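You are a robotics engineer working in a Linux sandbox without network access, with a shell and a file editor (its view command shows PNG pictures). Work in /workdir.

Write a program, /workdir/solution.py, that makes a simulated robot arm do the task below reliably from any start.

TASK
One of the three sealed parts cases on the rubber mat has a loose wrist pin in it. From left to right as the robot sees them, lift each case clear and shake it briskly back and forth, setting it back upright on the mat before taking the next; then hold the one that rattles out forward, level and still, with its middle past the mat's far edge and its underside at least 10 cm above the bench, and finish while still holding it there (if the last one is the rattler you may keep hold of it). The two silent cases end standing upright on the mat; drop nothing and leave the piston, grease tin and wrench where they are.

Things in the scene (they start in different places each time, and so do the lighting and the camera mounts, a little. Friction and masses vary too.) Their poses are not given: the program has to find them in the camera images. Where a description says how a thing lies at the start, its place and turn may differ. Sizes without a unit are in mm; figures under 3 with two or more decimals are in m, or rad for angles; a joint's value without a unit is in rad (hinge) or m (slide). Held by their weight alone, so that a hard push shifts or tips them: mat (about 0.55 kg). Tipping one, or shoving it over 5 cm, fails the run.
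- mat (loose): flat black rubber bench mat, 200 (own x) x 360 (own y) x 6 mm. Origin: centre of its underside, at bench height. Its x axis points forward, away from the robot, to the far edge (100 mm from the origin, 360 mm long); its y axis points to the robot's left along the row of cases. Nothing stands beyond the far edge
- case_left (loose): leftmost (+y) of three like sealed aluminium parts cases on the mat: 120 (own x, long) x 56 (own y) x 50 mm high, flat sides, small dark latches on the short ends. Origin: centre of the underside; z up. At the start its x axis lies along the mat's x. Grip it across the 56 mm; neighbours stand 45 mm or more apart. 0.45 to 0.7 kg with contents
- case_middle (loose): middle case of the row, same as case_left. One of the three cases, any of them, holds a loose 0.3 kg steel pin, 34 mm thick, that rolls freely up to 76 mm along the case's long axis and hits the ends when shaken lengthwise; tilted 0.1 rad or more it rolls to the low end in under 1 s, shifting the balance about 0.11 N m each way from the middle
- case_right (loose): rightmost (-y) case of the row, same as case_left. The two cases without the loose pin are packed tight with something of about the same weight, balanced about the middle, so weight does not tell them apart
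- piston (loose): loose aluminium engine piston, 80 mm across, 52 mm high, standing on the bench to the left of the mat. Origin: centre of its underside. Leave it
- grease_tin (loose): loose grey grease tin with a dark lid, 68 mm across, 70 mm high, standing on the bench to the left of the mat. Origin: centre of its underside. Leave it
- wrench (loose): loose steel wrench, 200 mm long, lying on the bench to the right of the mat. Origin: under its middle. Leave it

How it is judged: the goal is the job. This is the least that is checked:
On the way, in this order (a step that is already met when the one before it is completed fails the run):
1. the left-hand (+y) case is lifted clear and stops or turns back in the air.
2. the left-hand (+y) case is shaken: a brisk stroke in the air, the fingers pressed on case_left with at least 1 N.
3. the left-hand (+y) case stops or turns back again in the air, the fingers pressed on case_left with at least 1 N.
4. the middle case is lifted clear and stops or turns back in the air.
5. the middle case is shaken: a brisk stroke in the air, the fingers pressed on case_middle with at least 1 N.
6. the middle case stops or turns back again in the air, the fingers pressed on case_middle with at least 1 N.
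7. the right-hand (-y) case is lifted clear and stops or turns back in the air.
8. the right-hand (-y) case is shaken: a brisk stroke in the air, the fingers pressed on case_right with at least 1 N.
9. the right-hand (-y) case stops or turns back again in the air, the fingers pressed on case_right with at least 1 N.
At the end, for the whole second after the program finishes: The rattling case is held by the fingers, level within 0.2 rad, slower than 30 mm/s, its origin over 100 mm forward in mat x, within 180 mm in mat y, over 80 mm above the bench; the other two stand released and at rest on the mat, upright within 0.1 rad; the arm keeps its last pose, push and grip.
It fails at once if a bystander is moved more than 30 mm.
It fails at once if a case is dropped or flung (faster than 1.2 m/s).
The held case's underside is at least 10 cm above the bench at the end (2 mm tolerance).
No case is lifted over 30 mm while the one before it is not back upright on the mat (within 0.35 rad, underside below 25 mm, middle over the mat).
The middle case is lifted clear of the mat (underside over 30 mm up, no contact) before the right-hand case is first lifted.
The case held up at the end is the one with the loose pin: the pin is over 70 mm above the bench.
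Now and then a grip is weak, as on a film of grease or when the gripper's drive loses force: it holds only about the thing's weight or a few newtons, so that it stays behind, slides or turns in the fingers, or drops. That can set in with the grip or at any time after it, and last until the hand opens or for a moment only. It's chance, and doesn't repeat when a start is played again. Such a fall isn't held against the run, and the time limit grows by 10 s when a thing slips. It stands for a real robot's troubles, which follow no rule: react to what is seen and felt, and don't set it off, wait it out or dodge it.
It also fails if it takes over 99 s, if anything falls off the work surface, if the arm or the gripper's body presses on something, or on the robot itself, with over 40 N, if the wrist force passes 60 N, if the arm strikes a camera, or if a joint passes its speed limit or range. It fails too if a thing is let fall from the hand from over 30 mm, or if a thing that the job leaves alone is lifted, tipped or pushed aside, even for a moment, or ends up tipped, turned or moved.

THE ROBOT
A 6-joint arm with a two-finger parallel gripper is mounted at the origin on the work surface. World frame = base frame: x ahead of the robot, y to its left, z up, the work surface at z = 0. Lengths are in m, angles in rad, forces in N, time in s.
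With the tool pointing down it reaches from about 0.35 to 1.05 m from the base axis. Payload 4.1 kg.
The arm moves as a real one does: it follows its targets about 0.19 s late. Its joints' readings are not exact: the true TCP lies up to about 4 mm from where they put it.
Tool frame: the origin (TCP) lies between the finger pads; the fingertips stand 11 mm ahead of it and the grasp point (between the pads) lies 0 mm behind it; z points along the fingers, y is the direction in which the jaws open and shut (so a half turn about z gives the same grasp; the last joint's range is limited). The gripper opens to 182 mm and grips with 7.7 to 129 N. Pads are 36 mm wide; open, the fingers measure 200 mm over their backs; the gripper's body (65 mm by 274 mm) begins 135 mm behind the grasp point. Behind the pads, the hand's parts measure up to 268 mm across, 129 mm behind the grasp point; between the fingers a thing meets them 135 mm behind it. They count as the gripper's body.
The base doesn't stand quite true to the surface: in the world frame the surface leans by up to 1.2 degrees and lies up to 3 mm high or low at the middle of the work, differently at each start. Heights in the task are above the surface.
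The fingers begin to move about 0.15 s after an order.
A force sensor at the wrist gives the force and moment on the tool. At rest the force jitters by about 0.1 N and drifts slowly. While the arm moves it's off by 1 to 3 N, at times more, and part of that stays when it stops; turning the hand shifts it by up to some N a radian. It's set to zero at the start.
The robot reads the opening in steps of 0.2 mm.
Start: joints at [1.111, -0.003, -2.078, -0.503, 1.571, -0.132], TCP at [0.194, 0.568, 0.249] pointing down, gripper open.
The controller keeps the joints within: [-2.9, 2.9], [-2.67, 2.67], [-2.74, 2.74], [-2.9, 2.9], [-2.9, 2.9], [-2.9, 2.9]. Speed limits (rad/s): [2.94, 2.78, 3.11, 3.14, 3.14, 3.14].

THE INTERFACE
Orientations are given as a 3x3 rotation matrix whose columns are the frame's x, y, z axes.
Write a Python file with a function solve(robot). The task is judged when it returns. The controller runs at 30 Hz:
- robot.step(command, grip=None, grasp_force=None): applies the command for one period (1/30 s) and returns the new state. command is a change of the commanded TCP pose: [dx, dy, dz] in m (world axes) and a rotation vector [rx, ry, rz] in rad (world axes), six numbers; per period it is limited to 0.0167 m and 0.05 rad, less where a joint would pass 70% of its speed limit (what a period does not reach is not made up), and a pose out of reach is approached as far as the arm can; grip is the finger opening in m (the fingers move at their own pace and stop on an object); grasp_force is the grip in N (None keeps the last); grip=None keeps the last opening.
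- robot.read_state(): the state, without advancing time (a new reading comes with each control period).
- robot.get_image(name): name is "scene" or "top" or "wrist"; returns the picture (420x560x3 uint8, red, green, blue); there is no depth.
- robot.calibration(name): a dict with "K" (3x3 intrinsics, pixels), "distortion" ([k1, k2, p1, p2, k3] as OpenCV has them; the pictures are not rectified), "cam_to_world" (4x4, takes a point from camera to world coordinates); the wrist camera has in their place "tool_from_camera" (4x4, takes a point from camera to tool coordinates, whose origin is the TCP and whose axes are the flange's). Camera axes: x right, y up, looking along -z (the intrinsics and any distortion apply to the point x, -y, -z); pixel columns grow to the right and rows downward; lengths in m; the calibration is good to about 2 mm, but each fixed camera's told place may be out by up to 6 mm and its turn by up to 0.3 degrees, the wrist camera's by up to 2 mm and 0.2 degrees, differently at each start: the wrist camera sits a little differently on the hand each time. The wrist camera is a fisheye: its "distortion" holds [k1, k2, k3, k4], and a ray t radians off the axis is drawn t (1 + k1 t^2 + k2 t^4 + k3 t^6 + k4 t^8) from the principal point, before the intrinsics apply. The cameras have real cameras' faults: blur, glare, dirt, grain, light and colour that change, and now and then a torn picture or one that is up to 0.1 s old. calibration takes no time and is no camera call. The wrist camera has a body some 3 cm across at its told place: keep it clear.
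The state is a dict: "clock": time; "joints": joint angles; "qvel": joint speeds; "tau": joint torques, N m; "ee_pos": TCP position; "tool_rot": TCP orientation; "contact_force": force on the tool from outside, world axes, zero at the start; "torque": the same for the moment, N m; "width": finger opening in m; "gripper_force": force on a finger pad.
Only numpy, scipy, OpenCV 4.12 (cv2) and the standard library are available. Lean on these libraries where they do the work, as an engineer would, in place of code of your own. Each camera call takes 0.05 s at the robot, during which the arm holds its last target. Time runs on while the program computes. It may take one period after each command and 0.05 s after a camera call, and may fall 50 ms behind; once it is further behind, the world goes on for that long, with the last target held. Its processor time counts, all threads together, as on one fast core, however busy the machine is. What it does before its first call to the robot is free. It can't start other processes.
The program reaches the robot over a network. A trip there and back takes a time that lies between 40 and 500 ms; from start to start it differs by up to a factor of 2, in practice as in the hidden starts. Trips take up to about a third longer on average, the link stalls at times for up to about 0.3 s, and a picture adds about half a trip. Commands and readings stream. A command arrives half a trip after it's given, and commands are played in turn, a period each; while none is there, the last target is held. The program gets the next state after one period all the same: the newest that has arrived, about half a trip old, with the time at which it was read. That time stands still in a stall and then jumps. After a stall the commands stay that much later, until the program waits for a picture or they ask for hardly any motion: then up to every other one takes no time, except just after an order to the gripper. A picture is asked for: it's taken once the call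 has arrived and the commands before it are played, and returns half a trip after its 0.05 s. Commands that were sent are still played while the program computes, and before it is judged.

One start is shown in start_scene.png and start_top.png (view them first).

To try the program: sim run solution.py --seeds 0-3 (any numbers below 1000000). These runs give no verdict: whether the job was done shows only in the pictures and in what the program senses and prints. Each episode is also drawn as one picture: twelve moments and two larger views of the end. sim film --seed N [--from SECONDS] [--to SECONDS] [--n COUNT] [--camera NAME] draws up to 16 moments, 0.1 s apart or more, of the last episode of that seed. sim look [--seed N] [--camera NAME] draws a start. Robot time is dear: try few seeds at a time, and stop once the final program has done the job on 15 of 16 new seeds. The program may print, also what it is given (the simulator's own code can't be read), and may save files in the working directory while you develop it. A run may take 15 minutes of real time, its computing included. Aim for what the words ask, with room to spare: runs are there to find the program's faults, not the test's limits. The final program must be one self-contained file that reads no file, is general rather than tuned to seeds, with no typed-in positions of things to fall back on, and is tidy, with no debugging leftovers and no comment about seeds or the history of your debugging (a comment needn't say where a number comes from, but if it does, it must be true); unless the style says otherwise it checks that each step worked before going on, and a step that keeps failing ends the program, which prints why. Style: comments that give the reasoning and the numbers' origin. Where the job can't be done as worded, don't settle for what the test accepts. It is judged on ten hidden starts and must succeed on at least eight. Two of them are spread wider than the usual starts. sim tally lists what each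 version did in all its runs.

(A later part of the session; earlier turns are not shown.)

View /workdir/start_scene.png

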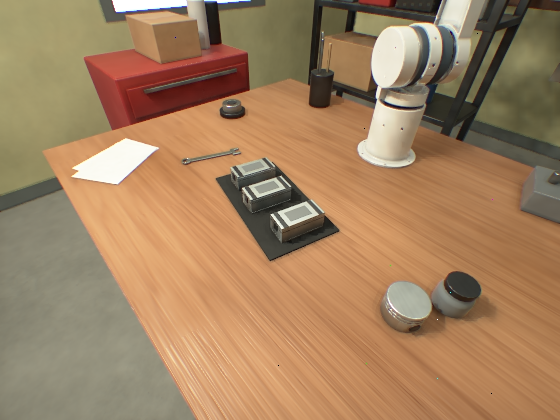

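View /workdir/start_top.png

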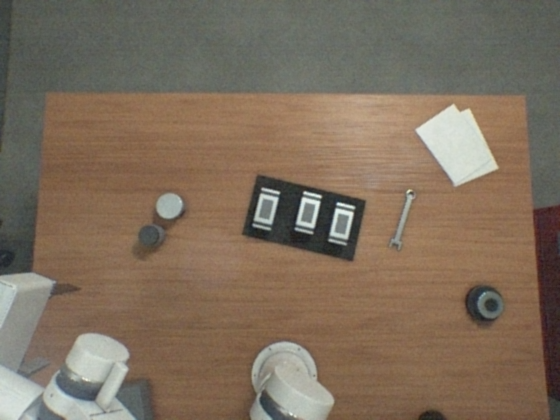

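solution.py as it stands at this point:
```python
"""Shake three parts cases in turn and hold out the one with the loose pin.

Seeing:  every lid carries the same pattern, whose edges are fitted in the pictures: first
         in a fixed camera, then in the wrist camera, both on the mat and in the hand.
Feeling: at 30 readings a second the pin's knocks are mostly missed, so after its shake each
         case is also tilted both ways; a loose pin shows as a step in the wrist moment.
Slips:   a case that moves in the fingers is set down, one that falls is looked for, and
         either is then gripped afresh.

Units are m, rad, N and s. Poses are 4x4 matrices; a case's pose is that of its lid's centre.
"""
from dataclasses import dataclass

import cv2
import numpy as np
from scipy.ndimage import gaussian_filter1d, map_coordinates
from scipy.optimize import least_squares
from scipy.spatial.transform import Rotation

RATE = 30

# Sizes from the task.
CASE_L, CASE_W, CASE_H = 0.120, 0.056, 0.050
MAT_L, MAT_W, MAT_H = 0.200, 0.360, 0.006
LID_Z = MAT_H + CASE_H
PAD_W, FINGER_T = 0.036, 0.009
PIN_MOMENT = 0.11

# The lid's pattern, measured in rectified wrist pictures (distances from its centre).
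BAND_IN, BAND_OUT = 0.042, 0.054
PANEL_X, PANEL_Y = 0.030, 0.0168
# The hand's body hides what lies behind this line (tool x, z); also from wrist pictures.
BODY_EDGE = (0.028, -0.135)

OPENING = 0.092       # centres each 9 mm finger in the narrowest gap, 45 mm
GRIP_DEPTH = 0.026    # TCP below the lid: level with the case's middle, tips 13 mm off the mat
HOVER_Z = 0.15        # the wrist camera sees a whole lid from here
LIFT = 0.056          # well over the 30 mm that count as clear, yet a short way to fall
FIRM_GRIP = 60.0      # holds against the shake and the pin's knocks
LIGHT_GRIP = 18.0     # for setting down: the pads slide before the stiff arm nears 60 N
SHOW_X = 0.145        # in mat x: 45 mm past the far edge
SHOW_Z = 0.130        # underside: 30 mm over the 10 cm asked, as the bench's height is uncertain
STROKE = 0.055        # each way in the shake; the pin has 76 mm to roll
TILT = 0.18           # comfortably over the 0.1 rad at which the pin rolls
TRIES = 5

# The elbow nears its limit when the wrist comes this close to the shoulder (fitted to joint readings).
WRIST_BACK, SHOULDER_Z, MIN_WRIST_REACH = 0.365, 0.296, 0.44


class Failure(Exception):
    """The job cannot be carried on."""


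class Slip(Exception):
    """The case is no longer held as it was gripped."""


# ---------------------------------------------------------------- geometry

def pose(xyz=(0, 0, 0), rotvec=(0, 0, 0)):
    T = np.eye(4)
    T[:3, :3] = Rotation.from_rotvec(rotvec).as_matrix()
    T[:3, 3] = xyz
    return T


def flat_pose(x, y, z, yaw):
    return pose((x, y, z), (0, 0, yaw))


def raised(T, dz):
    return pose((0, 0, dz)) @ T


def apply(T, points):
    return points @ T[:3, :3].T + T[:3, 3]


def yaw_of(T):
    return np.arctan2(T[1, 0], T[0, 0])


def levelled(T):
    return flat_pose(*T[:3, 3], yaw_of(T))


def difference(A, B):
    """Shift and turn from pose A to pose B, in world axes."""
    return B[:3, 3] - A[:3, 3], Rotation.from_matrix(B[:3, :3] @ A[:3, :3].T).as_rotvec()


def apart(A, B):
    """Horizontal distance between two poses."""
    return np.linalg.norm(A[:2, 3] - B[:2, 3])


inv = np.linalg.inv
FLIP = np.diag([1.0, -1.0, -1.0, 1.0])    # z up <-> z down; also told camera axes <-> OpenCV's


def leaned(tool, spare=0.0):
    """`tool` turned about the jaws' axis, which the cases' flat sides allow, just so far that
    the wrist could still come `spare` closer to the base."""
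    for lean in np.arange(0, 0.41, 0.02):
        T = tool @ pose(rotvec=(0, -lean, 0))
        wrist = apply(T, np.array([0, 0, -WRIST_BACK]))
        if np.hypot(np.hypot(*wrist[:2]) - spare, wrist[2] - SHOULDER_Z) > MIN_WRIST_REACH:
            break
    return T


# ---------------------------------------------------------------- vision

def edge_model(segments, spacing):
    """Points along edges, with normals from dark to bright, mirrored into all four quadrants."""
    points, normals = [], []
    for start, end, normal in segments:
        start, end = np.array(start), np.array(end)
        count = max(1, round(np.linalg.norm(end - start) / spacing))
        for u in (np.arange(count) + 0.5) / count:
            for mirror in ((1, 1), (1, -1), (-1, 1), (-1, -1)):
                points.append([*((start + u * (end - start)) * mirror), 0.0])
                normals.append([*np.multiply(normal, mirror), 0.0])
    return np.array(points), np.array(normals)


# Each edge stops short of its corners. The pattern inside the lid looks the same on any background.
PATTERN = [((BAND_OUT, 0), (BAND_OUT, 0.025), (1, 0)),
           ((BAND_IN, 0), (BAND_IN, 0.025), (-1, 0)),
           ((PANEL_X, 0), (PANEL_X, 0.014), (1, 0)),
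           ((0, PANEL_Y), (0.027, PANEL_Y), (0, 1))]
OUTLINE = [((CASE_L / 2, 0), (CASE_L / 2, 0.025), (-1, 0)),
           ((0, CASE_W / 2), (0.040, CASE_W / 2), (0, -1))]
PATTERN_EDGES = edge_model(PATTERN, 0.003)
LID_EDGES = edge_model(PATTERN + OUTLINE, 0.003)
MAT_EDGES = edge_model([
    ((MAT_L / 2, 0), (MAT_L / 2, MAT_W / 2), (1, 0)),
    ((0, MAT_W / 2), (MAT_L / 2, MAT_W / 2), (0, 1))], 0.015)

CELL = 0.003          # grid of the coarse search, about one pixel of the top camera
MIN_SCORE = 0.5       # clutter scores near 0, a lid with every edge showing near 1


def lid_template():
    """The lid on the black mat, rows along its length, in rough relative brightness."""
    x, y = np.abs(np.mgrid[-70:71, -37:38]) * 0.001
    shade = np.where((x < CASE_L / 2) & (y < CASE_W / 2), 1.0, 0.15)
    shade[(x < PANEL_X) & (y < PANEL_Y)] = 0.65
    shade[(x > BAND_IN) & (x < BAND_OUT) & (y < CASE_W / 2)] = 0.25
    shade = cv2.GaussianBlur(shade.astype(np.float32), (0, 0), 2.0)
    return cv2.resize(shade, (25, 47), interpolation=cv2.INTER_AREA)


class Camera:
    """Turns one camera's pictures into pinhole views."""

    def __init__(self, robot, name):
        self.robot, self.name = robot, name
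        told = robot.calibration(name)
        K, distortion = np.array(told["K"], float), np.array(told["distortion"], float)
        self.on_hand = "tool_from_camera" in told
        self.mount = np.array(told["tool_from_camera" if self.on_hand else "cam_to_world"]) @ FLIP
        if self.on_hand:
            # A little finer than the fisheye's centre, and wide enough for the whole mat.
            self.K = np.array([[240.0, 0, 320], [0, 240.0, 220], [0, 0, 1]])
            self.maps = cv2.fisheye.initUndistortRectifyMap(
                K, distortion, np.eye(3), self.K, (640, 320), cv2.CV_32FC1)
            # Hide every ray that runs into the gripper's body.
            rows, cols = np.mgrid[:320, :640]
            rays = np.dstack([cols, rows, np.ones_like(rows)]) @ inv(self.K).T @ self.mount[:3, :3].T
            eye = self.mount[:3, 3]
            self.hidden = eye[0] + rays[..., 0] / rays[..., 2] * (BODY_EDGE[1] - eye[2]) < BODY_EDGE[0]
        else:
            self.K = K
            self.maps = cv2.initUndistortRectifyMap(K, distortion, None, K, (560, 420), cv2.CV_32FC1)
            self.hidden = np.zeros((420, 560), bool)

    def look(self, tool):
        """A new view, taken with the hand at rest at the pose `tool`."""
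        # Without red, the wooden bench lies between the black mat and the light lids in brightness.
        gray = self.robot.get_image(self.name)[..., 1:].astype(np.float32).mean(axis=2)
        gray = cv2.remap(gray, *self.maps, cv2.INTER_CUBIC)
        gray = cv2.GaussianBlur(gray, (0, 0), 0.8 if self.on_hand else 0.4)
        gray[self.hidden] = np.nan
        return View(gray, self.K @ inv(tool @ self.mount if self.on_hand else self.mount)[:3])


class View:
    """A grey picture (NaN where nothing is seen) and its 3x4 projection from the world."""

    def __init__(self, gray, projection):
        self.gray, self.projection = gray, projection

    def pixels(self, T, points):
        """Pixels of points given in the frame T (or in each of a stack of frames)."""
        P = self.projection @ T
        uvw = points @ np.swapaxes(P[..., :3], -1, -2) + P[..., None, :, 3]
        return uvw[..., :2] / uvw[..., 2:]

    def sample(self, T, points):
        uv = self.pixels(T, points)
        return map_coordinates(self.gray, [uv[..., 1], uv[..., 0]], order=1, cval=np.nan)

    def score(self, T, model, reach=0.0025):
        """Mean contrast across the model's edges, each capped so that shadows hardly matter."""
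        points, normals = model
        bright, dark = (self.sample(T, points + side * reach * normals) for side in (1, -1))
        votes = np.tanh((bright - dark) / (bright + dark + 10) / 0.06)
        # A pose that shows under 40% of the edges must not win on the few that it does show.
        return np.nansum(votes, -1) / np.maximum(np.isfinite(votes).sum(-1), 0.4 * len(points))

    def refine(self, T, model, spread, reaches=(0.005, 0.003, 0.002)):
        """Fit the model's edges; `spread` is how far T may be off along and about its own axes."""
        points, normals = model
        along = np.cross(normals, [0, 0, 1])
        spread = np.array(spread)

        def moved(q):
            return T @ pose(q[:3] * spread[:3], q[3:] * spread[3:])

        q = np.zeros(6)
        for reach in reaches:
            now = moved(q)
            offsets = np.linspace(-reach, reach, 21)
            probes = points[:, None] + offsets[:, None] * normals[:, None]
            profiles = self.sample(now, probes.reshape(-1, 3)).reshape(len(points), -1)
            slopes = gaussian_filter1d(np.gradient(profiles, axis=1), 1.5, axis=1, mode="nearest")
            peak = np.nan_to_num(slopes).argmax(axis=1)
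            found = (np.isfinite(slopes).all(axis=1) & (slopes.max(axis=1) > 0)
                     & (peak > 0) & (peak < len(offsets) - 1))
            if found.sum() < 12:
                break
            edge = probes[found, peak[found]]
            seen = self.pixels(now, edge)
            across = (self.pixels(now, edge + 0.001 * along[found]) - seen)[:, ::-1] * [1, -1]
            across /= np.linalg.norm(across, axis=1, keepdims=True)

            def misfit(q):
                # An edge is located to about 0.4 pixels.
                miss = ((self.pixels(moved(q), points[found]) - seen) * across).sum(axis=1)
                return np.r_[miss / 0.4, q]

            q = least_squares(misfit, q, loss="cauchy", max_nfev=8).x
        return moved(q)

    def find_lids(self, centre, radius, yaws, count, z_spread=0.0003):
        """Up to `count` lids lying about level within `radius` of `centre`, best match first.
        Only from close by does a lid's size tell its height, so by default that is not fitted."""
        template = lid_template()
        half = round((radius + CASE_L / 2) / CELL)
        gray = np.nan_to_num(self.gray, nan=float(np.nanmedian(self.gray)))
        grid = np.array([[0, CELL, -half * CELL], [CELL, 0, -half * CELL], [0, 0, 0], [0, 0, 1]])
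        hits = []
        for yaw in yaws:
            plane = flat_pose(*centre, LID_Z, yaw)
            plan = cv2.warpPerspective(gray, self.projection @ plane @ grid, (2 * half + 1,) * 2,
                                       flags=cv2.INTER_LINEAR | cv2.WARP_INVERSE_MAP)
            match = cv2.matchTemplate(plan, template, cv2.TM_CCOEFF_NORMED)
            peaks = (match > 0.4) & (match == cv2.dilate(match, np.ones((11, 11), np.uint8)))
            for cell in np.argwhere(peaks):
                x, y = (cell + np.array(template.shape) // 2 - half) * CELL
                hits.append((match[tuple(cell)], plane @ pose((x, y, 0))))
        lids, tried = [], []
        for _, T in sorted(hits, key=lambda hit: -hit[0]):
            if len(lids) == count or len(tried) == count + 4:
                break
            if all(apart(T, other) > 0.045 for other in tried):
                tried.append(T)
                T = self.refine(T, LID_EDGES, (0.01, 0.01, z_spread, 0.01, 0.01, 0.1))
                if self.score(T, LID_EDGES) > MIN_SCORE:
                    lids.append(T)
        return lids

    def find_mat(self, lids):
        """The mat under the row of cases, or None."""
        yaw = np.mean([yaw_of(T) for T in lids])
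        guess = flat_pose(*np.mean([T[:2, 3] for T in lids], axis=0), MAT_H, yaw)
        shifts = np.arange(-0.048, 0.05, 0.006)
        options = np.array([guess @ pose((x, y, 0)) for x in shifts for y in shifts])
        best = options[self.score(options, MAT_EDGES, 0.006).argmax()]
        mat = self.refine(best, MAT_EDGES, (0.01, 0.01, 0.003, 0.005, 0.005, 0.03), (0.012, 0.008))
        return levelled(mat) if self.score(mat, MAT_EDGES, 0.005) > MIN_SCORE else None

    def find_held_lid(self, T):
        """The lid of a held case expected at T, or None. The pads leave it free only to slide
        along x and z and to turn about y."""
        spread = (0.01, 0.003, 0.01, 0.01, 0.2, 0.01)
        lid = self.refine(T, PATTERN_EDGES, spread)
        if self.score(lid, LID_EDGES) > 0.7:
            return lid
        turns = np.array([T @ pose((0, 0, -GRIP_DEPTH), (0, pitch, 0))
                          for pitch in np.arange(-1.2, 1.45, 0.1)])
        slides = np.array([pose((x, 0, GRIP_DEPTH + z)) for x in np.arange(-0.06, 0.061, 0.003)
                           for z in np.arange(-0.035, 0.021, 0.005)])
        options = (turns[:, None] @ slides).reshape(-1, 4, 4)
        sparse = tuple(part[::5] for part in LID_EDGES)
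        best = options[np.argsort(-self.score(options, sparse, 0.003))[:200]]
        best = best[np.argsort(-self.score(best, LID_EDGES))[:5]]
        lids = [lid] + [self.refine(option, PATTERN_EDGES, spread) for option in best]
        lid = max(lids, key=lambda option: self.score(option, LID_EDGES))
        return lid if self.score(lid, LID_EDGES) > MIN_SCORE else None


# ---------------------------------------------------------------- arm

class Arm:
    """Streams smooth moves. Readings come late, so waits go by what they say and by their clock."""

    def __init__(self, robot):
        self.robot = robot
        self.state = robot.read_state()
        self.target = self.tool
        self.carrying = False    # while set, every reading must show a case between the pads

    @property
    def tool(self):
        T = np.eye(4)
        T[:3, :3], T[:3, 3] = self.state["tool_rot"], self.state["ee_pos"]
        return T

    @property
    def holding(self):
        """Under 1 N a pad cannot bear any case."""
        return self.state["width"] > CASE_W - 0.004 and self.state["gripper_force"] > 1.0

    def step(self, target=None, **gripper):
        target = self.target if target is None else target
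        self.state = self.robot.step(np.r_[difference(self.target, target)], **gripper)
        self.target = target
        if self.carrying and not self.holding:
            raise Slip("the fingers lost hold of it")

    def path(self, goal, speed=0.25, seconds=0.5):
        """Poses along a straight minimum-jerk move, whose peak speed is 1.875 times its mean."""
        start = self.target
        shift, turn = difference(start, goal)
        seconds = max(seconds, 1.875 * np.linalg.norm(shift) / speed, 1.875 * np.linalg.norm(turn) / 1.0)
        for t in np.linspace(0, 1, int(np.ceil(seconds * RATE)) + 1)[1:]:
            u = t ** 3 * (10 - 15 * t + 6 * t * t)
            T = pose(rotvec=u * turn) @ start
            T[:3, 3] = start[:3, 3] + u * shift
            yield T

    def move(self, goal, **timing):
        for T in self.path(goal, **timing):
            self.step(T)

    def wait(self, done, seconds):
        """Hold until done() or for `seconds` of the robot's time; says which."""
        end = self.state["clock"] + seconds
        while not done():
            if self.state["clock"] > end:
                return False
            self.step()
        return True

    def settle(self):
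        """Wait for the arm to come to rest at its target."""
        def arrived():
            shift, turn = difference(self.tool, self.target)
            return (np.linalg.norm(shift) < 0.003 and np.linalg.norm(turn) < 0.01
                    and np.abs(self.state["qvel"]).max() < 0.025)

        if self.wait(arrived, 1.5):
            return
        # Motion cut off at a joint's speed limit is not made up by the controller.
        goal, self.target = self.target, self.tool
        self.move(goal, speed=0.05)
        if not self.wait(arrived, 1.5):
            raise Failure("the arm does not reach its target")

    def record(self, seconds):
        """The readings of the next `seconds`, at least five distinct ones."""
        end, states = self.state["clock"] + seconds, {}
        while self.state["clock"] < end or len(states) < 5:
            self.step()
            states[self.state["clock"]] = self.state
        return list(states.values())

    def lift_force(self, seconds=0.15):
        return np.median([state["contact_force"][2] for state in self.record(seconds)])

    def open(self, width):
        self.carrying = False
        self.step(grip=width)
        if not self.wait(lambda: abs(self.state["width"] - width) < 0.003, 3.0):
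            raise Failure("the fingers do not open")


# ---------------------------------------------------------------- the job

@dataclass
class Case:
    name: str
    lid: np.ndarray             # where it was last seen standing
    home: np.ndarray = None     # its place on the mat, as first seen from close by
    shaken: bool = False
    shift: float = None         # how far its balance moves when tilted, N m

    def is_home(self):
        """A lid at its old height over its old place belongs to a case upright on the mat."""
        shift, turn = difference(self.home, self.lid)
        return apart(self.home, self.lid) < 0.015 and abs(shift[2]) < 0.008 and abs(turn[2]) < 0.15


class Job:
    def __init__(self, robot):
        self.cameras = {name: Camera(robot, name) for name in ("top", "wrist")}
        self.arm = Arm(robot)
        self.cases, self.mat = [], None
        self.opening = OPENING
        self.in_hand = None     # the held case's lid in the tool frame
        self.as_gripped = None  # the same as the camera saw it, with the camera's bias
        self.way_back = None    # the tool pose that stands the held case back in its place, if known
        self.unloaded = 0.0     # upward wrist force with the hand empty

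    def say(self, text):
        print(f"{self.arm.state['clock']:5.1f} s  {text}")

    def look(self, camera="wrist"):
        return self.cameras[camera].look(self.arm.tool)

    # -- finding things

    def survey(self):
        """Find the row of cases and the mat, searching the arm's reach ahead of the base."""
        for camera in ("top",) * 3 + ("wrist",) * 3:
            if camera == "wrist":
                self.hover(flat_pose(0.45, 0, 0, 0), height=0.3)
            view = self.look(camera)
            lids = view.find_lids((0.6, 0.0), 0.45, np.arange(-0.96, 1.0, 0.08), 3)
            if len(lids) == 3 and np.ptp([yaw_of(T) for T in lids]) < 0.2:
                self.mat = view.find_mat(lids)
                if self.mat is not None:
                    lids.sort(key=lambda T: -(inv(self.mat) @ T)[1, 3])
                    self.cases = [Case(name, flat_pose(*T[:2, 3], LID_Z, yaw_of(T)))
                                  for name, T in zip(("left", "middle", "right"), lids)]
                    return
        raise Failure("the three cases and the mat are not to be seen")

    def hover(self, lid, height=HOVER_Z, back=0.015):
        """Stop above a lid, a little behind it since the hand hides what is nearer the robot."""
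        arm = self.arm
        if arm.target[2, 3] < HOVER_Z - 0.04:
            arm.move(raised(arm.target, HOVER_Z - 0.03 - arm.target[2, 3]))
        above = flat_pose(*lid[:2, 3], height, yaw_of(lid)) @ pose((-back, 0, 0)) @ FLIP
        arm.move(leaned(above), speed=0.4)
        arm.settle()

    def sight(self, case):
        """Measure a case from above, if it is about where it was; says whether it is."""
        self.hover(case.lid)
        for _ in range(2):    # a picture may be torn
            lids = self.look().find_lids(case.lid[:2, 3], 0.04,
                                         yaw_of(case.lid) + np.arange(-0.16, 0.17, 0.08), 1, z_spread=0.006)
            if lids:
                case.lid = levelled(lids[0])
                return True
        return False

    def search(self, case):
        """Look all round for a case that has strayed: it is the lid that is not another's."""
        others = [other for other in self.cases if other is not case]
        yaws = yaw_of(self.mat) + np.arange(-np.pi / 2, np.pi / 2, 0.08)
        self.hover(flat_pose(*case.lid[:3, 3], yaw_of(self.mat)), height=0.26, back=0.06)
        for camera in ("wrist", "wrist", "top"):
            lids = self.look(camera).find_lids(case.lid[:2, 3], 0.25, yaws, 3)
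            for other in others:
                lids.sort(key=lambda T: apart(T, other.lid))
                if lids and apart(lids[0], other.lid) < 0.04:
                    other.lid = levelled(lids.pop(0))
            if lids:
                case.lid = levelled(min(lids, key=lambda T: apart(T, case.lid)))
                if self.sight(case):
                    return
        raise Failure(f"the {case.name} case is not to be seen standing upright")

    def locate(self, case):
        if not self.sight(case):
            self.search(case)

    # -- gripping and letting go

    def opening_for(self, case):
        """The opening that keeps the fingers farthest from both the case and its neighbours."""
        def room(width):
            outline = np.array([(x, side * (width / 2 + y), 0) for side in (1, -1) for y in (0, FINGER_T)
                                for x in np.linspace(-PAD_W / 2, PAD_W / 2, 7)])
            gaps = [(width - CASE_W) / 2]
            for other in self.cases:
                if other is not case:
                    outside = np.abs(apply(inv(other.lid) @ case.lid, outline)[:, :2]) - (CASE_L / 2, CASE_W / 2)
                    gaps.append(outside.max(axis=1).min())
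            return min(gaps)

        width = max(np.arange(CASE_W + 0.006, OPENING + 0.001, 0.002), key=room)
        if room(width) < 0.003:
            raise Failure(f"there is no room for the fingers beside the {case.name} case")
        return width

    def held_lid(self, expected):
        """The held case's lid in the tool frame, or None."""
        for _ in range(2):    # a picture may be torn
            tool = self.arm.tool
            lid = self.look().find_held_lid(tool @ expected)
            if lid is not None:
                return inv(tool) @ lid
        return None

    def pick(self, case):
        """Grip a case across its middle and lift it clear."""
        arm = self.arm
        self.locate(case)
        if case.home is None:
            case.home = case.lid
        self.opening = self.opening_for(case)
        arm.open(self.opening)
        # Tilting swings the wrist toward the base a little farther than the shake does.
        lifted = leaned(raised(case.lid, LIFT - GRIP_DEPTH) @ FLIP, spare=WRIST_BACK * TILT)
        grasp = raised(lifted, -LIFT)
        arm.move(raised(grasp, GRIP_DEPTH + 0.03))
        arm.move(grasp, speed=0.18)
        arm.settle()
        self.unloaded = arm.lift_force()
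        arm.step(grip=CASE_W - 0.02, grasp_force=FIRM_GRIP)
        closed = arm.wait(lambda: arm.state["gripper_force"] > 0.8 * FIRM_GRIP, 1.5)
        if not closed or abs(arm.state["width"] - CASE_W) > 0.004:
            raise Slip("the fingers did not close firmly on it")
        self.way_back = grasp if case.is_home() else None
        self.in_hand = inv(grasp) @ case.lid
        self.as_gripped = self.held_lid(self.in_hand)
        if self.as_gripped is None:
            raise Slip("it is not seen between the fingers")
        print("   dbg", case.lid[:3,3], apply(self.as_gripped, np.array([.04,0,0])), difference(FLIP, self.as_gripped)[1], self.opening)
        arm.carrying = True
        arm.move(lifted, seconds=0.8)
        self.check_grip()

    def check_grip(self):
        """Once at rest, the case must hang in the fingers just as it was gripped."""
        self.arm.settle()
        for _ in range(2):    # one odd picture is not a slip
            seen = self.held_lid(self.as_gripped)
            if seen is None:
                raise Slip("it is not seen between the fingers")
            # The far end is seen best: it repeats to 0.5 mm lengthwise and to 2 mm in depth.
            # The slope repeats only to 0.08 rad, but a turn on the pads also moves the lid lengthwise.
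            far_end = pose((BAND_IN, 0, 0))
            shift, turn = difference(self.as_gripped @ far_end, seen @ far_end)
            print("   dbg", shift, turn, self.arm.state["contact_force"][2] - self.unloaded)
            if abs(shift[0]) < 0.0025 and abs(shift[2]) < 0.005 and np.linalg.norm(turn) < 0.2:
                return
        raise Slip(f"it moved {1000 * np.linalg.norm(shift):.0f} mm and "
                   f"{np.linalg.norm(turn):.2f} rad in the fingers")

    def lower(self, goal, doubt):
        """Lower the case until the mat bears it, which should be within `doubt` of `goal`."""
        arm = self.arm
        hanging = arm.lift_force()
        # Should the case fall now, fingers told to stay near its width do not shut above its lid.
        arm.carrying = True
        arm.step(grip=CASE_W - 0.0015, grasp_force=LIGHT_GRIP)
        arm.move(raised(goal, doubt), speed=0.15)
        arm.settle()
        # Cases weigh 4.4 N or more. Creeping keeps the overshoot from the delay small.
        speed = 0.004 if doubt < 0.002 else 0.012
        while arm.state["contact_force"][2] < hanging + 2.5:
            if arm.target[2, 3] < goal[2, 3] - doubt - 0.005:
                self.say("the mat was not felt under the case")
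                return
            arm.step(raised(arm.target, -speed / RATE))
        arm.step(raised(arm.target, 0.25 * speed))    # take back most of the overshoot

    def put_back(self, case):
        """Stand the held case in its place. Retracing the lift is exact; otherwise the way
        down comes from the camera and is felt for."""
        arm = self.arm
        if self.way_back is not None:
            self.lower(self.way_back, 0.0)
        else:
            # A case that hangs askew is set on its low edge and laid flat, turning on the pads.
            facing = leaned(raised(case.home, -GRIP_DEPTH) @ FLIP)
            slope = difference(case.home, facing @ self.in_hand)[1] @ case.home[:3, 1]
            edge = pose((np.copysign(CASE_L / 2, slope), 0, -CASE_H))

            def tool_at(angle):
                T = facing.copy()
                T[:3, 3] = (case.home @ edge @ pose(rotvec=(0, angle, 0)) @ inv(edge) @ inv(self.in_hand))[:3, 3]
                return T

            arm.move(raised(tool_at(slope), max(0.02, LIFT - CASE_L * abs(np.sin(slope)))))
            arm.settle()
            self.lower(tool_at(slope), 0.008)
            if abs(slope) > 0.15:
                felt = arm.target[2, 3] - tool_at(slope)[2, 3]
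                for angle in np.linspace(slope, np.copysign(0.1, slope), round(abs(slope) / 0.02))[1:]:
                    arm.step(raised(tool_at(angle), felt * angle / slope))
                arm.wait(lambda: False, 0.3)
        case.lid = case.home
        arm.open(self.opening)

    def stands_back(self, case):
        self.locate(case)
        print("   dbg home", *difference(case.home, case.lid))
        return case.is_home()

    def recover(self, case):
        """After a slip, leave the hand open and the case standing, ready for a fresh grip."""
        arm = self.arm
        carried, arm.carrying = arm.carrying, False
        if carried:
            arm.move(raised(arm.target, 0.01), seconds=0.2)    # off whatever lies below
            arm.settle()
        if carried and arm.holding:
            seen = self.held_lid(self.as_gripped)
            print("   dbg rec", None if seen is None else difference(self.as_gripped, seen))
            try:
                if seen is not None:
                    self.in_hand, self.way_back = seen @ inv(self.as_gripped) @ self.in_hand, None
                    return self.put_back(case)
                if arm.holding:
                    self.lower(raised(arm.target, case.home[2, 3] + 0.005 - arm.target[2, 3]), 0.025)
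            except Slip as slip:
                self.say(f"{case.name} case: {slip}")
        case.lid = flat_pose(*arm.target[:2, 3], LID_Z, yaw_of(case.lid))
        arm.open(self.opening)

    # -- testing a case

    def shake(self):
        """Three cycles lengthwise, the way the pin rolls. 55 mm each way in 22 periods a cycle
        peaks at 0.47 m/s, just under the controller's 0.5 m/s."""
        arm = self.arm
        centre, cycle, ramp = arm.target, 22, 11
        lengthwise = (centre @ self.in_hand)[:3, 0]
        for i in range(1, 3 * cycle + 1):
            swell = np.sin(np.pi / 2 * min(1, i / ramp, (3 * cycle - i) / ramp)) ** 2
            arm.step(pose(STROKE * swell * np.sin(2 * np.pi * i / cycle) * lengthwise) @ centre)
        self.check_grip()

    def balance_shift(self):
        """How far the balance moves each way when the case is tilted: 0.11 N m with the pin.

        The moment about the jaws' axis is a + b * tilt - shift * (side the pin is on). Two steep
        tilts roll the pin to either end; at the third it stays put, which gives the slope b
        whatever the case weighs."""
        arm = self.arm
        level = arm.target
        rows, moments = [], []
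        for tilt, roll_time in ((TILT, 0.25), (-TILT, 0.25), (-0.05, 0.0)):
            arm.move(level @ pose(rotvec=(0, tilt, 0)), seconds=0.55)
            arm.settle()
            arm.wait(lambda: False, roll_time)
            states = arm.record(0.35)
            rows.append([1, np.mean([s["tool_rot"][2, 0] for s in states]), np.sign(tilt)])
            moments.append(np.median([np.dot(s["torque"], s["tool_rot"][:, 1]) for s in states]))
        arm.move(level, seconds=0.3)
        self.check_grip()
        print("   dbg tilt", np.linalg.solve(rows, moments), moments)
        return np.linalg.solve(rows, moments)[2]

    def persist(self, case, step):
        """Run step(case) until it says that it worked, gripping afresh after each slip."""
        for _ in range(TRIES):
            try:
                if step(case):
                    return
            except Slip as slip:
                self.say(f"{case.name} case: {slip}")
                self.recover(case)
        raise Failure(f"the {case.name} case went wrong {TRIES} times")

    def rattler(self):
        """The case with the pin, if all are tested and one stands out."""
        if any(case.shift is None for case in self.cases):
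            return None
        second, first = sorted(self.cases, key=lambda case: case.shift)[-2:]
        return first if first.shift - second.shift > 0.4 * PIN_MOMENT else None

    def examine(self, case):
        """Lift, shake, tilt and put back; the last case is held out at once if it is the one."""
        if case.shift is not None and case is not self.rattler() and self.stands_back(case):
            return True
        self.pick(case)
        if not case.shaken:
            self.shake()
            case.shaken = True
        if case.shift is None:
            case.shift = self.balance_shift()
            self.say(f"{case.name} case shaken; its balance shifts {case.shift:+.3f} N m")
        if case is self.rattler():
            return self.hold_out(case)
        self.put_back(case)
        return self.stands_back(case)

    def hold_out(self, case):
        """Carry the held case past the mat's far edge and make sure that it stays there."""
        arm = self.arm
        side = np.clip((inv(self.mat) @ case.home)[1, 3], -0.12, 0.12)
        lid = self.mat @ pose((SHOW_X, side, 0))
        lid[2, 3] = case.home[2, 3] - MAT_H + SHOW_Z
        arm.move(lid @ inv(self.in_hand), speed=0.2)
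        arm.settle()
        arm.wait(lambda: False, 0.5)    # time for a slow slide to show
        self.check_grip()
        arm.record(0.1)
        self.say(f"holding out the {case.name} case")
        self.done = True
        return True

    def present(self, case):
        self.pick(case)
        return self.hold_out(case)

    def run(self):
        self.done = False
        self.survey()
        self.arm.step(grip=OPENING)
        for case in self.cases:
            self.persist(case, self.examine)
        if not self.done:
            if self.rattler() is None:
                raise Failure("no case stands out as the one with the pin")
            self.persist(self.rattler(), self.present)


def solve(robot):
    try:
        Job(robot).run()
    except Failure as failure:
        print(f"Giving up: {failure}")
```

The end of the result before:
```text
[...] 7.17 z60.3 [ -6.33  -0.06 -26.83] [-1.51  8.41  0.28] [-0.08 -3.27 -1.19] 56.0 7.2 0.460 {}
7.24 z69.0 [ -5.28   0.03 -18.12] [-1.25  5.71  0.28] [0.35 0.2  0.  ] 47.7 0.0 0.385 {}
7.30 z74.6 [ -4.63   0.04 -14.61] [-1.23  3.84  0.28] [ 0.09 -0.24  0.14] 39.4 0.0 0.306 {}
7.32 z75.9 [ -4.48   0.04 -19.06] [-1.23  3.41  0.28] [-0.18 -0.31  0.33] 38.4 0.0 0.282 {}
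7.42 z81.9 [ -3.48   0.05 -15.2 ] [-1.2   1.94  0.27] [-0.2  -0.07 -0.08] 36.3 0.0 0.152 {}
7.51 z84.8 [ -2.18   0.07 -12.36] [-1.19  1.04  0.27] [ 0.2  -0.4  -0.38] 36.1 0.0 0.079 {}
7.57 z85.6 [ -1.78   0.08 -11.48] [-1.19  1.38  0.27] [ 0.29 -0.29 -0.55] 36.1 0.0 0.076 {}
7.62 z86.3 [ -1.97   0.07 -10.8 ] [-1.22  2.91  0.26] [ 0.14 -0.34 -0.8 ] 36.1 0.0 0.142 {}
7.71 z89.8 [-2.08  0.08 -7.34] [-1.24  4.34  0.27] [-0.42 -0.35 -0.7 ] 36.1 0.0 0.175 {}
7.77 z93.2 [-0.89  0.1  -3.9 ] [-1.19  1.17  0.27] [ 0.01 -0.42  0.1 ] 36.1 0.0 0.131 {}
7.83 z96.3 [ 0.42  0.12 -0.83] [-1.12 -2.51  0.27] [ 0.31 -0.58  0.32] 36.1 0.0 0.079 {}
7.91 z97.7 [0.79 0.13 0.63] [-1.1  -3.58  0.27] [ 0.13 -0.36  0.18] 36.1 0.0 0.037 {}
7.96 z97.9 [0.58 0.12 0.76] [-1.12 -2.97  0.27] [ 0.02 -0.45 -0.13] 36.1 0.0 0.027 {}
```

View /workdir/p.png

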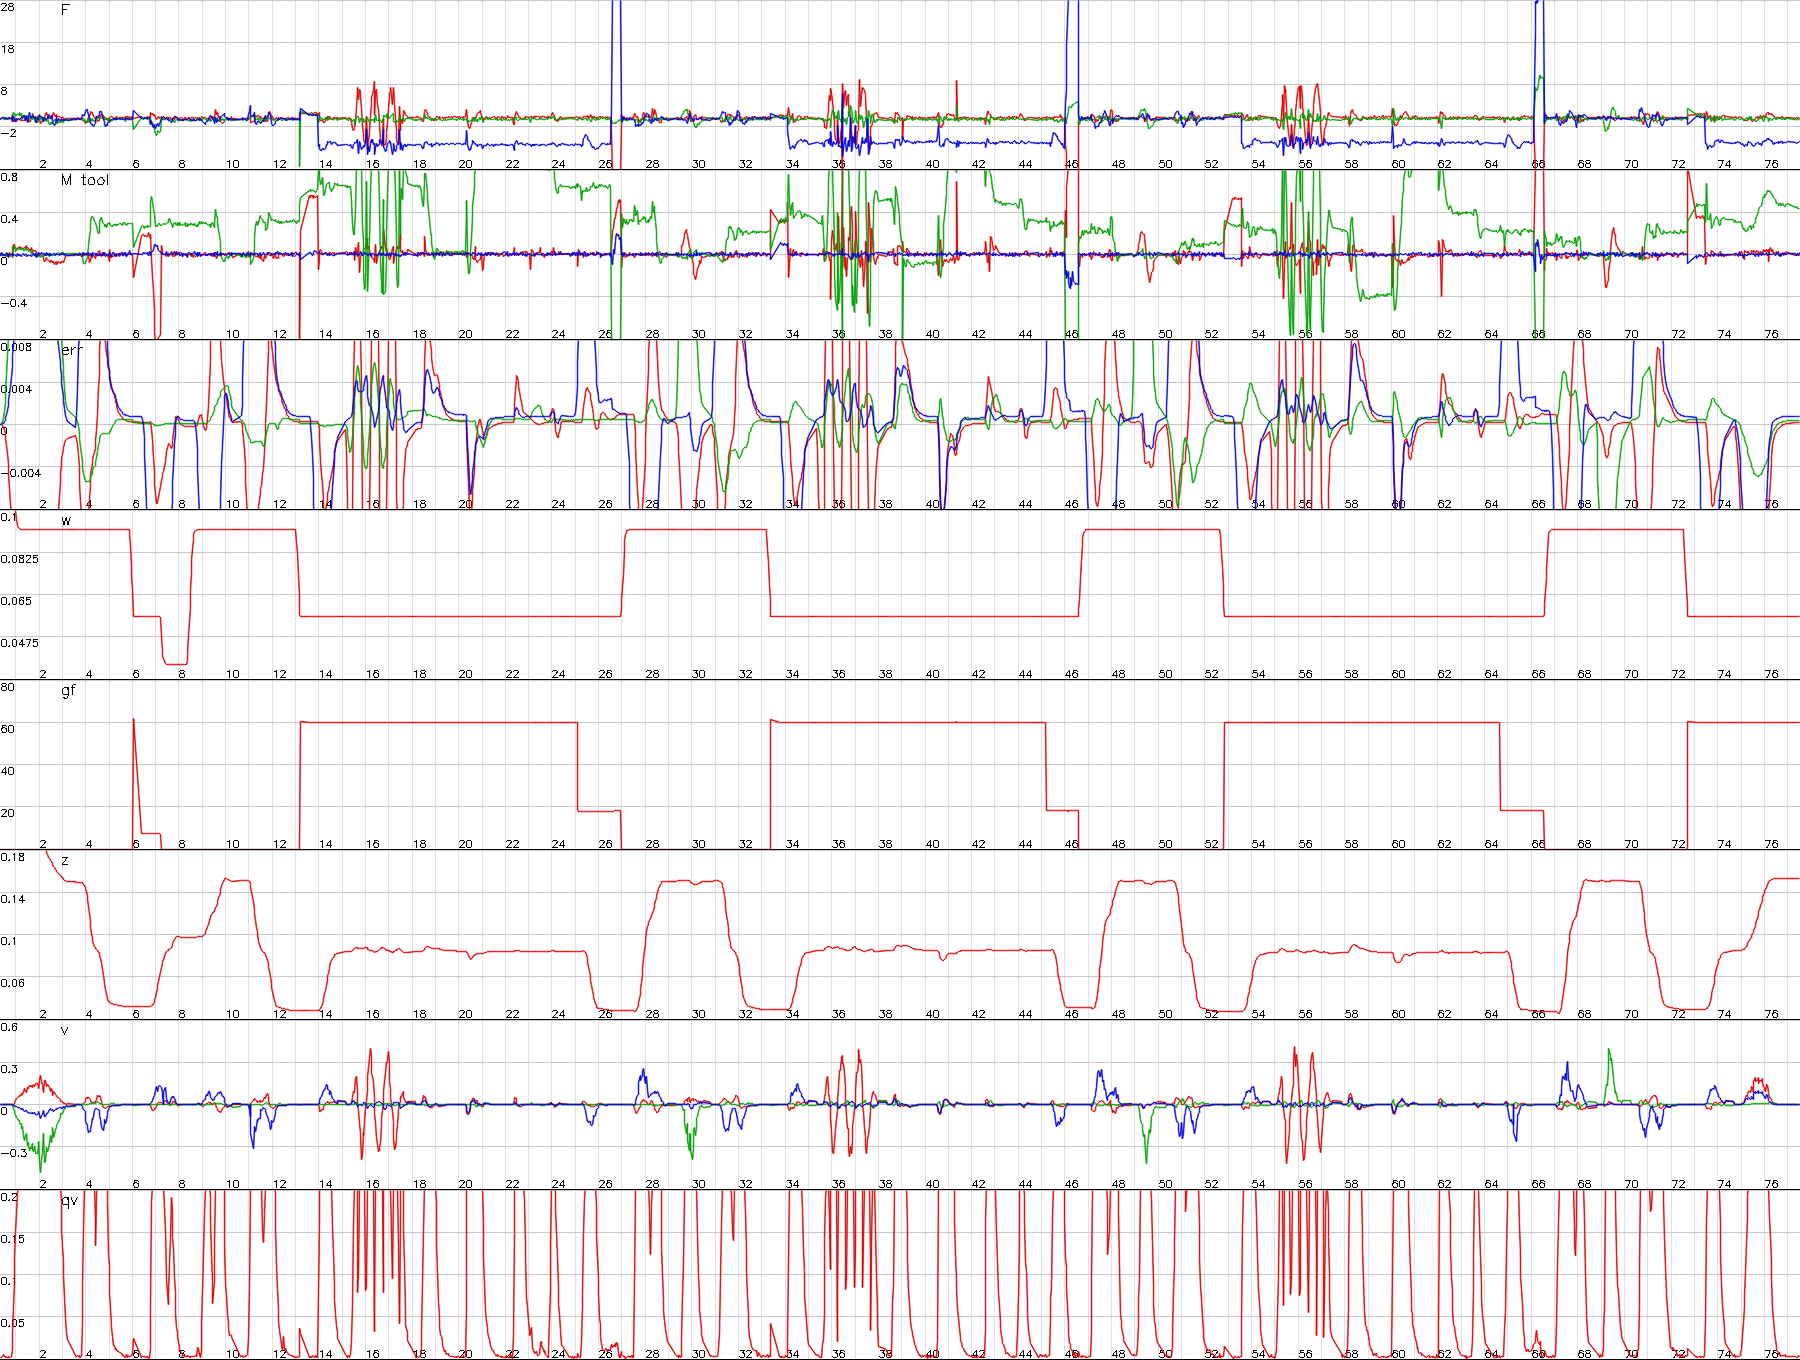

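```bash
cd /workdir; python3 - <<'E'
s=open('solution.py').read()
def rep(a,b):
    global s
    assert s.count(a)==1,(s.count(a),a); s=s.replace(a,b)
def between(a,b,new):
    global s
    i=s.index(a); j=s.index(b,i); s=s[:i]+new+s[j:]
rep("LIGHT_GRIP = 18.0 ","LIGHT_GRIP = 12.0 ")
rep("GRIP_DEPTH = 0.026    # TCP below the lid: level with the case's middle, tips 13 mm off the mat","GRIP_DEPTH = 0.025    # TCP below the lid: level with the case's middle, tips 14 mm off the mat")
rep("self.carrying = False    # while set, every reading must show a case between the pads","self.least_grip = 0.0    # a pad force under this, while a case is carried, is a slip")
rep('''        if self.carrying and not self.holding:
            raise Slip("the fingers lost hold of it")
''','''        if self.least_grip and self.state["gripper_force"] < self.least_grip:
            raise Slip(f"the grip fell to {self.state['gripper_force']:.0f} N")
''')
rep('''        """Under 1 N a pad cannot bear any case."""
        return self.state["width"] > CASE_W - 0.004 and self.state["gripper_force"] > 1.0
''','''        return self.state["gripper_force"] > TOUCH
''')
rep("SHOW_X =","TOUCH = 1.0           # under this pad force the fingers are empty\nSHOW_X =")
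rep("        self.carrying = False\n","        self.least_grip = 0.0\n")
between("    def settle(","        # Motion cut off",'''    def arrived(self):
        shift, turn = difference(self.tool, self.target)
        return (np.linalg.norm(shift) < 0.003 and np.linalg.norm(turn) < 0.01
                and np.abs(self.state["qvel"]).max() < 0.025)

    def settle(self):
        """Wait for the arm, in free air, to come to rest at its target."""
        if self.wait(self.arrived, 1.5):
            return
''')
rep("if not self.wait(arrived, 1.5)","if not self.wait(self.arrived, 1.5)")
rep("        arm.step(grip=CASE_W - 0.02, grasp_force=FIRM_GRIP)\n","""        # Only just under the case's width: should it fall, the fingers do not shut above its lid.
        arm.step(grip=CASE_W - 0.0015, grasp_force=FIRM_GRIP)
""")
rep("        grasp = raised(lifted, -LIFT)\n","        grasp = raised(lifted, -LIFT + PAD_W / 2 * abs(lifted[2, 0]))    # a leaning pad's corner dips\n")
rep("        arm.carrying = True\n        arm.move(lifted, seconds=0.8)","        arm.least_grip = FIRM_GRIP / 2\n        arm.move(raised(grasp, LIFT), seconds=0.8)")
between("    def lower(","    def put_back",'''    def lower(self, goal, doubt):
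        """Lower the case until the mat bears it, which should be within `doubt` of `goal`."""
        arm = self.arm
        hanging = arm.lift_force()

        def borne():
            return arm.state["contact_force"][2] > hanging + 3.0    # cases weigh 4.4 N or more

        arm.least_grip = TOUCH
        arm.step(grasp_force=LIGHT_GRIP)
        arm.move(raised(goal, doubt), speed=0.15)
        arm.wait(lambda: borne() or arm.arrived(), 1.5)
        arm.wait(borne, 0.3)    # the arm takes its time over the last 2 mm
        # Creeping keeps the overshoot from the delayed readings small.
        speed = 0.012 if doubt else 0.003
        while not borne():
            if arm.target[2, 3] < goal[2, 3] - doubt - 0.005:
                self.say("the mat was not felt under the case")
                return
            arm.step(raised(arm.target, -speed / RATE))
        arm.step(raised(arm.target, max(0, arm.tool[2, 3] - arm.target[2, 3] - 0.001)))    # ease off

''')
between("    def recover(","    # -- testing a case",'''    def recover(self, case):
        """After a slip, leave the hand open and the case standing, ready for a fresh grip."""
        arm = self.arm
        carried, arm.least_grip = arm.least_grip > 0, 0.0
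        if carried:
            if not arm.holding:
                arm.move(raised(arm.target, 0.01), seconds=0.2)    # off whatever lies below
            arm.wait(arm.arrived, 1.5)
        if carried and arm.holding:
            try:
                return self.set_down_slipped(case)
            except Slip as slip:
                self.say(f"{case.name} case: {slip}")
        case.lid = flat_pose(*arm.target[:2, 3], LID_Z, yaw_of(case.lid))
        arm.open(self.opening)

    def set_down_slipped(self, case):
        arm = self.arm
        seen = self.held_lid(self.as_gripped)
        print("   dbg rec", None if seen is None else difference(self.as_gripped, seen))
        arm.least_grip = TOUCH
        if seen is None:
            # However it hangs, it meets the mat with the TCP 10 to 70 mm above that.
            facing = leaned(raised(case.home, -0.01) @ FLIP)
            arm.move(raised(facing, LIFT))
            self.lower(facing, 0.03)
        else:
            self.in_hand, self.way_back = seen @ inv(self.as_gripped) @ self.in_hand, None
            if (arm.tool @ self.in_hand)[2, 3] > case.home[2, 3] + 0.006:    # else it never left the mat
                return self.put_back(case)
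        case.lid = flat_pose(*arm.target[:2, 3], LID_Z, yaw_of(case.lid))
        arm.open(self.opening)

''')
open('solution.py','w').write(s)
E
cat > askew.py <<'E'

def _run(self):
    self.survey(); arm=self.arm; arm.step(grip=OPENING)
    for k,ang in ((0,.35),(1,-.6),(2,.7),(1,1.0),(0,-1.0),(2,-1.3)):
        case=self.cases[k]; self.locate(case)
        if case.home is None: case.home=case.lid
        g0=raised(case.lid,-GRIP_DEPTH)@FLIP
        a1=-min(abs(ang),.6) if ang<0 else max(0,ang-.7)    # tool pitch at the grasp
        if ang<-1.1: a1=-.9
        if 0<ang<=.7: a1=0
        g=raised(g0,.005)@pose(rotvec=(0,a1,0))
        arm.move(raised(g,.06)); arm.move(g,speed=.15); arm.settle()
        arm.step(grip=CASE_W-.0015,grasp_force=60); arm.wait(lambda:arm.state['gripper_force']>48,1.5); print('gf',arm.state['gripper_force'])
        arm.move(raised(g,.07)); arm.move(raised(g0,.075)@pose(rotvec=(0,a1-ang,0))); arm.settle()
        self.in_hand=self.as_gripped=inv(g0)@case.lid; arm.least_grip=30
        true=inv(g)@case.lid; print('TEST',k,'true',difference(self.in_hand,true),'a1',a1)
        self.recover(case); self.say(str(self.stands_back(case)))
Job.run=_run
E
sed -i 's/a1=-min(abs(ang),.6) if ang<0 else max(0,ang-.7)/a1=ang if ang<0 else ang/; /if ang<-1.1/d; /if 0<ang/d; s/((0,.35),(1,-.6),(2,.7),(1,1.0),(0,-1.0),(2,-1.3))/((0,.35),(1,-.6),(2,.55),(1,-.9),(0,-.9),(2,-.9))/' askew.py
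cat solution.py askew.py wrap.py > dev.py; sim run dev.py --seeds 5
```

```text
seed 5: stopped at 28.40 s: the force at the wrist passed 60 N (28.4 s, 0.26 s of it while the program computed)
  peaks (forces smoothed over 0.04 s; joint_speed as a share of its limit): {'wrist_N': 62.54, 'joint_speed': 0.62}
  printed:
    gf 52.9816634953022
    TEST 0 true (array([0.0069, 0.    , 0.0062]), array([ 0.  , -0.35, -0.  ])) a1 0.35
       dbg rec (array([0.007 , 0.001 , 0.0093]), array([-0.0034, -0.3524, -0.0015]))
       dbg home [ 0.0006 -0.0004  0.0022] [ 0.      0.     -0.0023]
     15.0 s  True
    gf 58.42161411215784
    TEST 1 true (array([-0.0113, -0.    ,  0.0085]), array([ 0. ,  0.6, -0. ])) a1 -0.6
       dbg rec (array([ 0.0015,  0.0008, -0.0445]), array([ 0.0017, -1.0283, -0.0003]))
seed 5 drawn, picture: /workdir/pics/film_12_5.png
1 run
```

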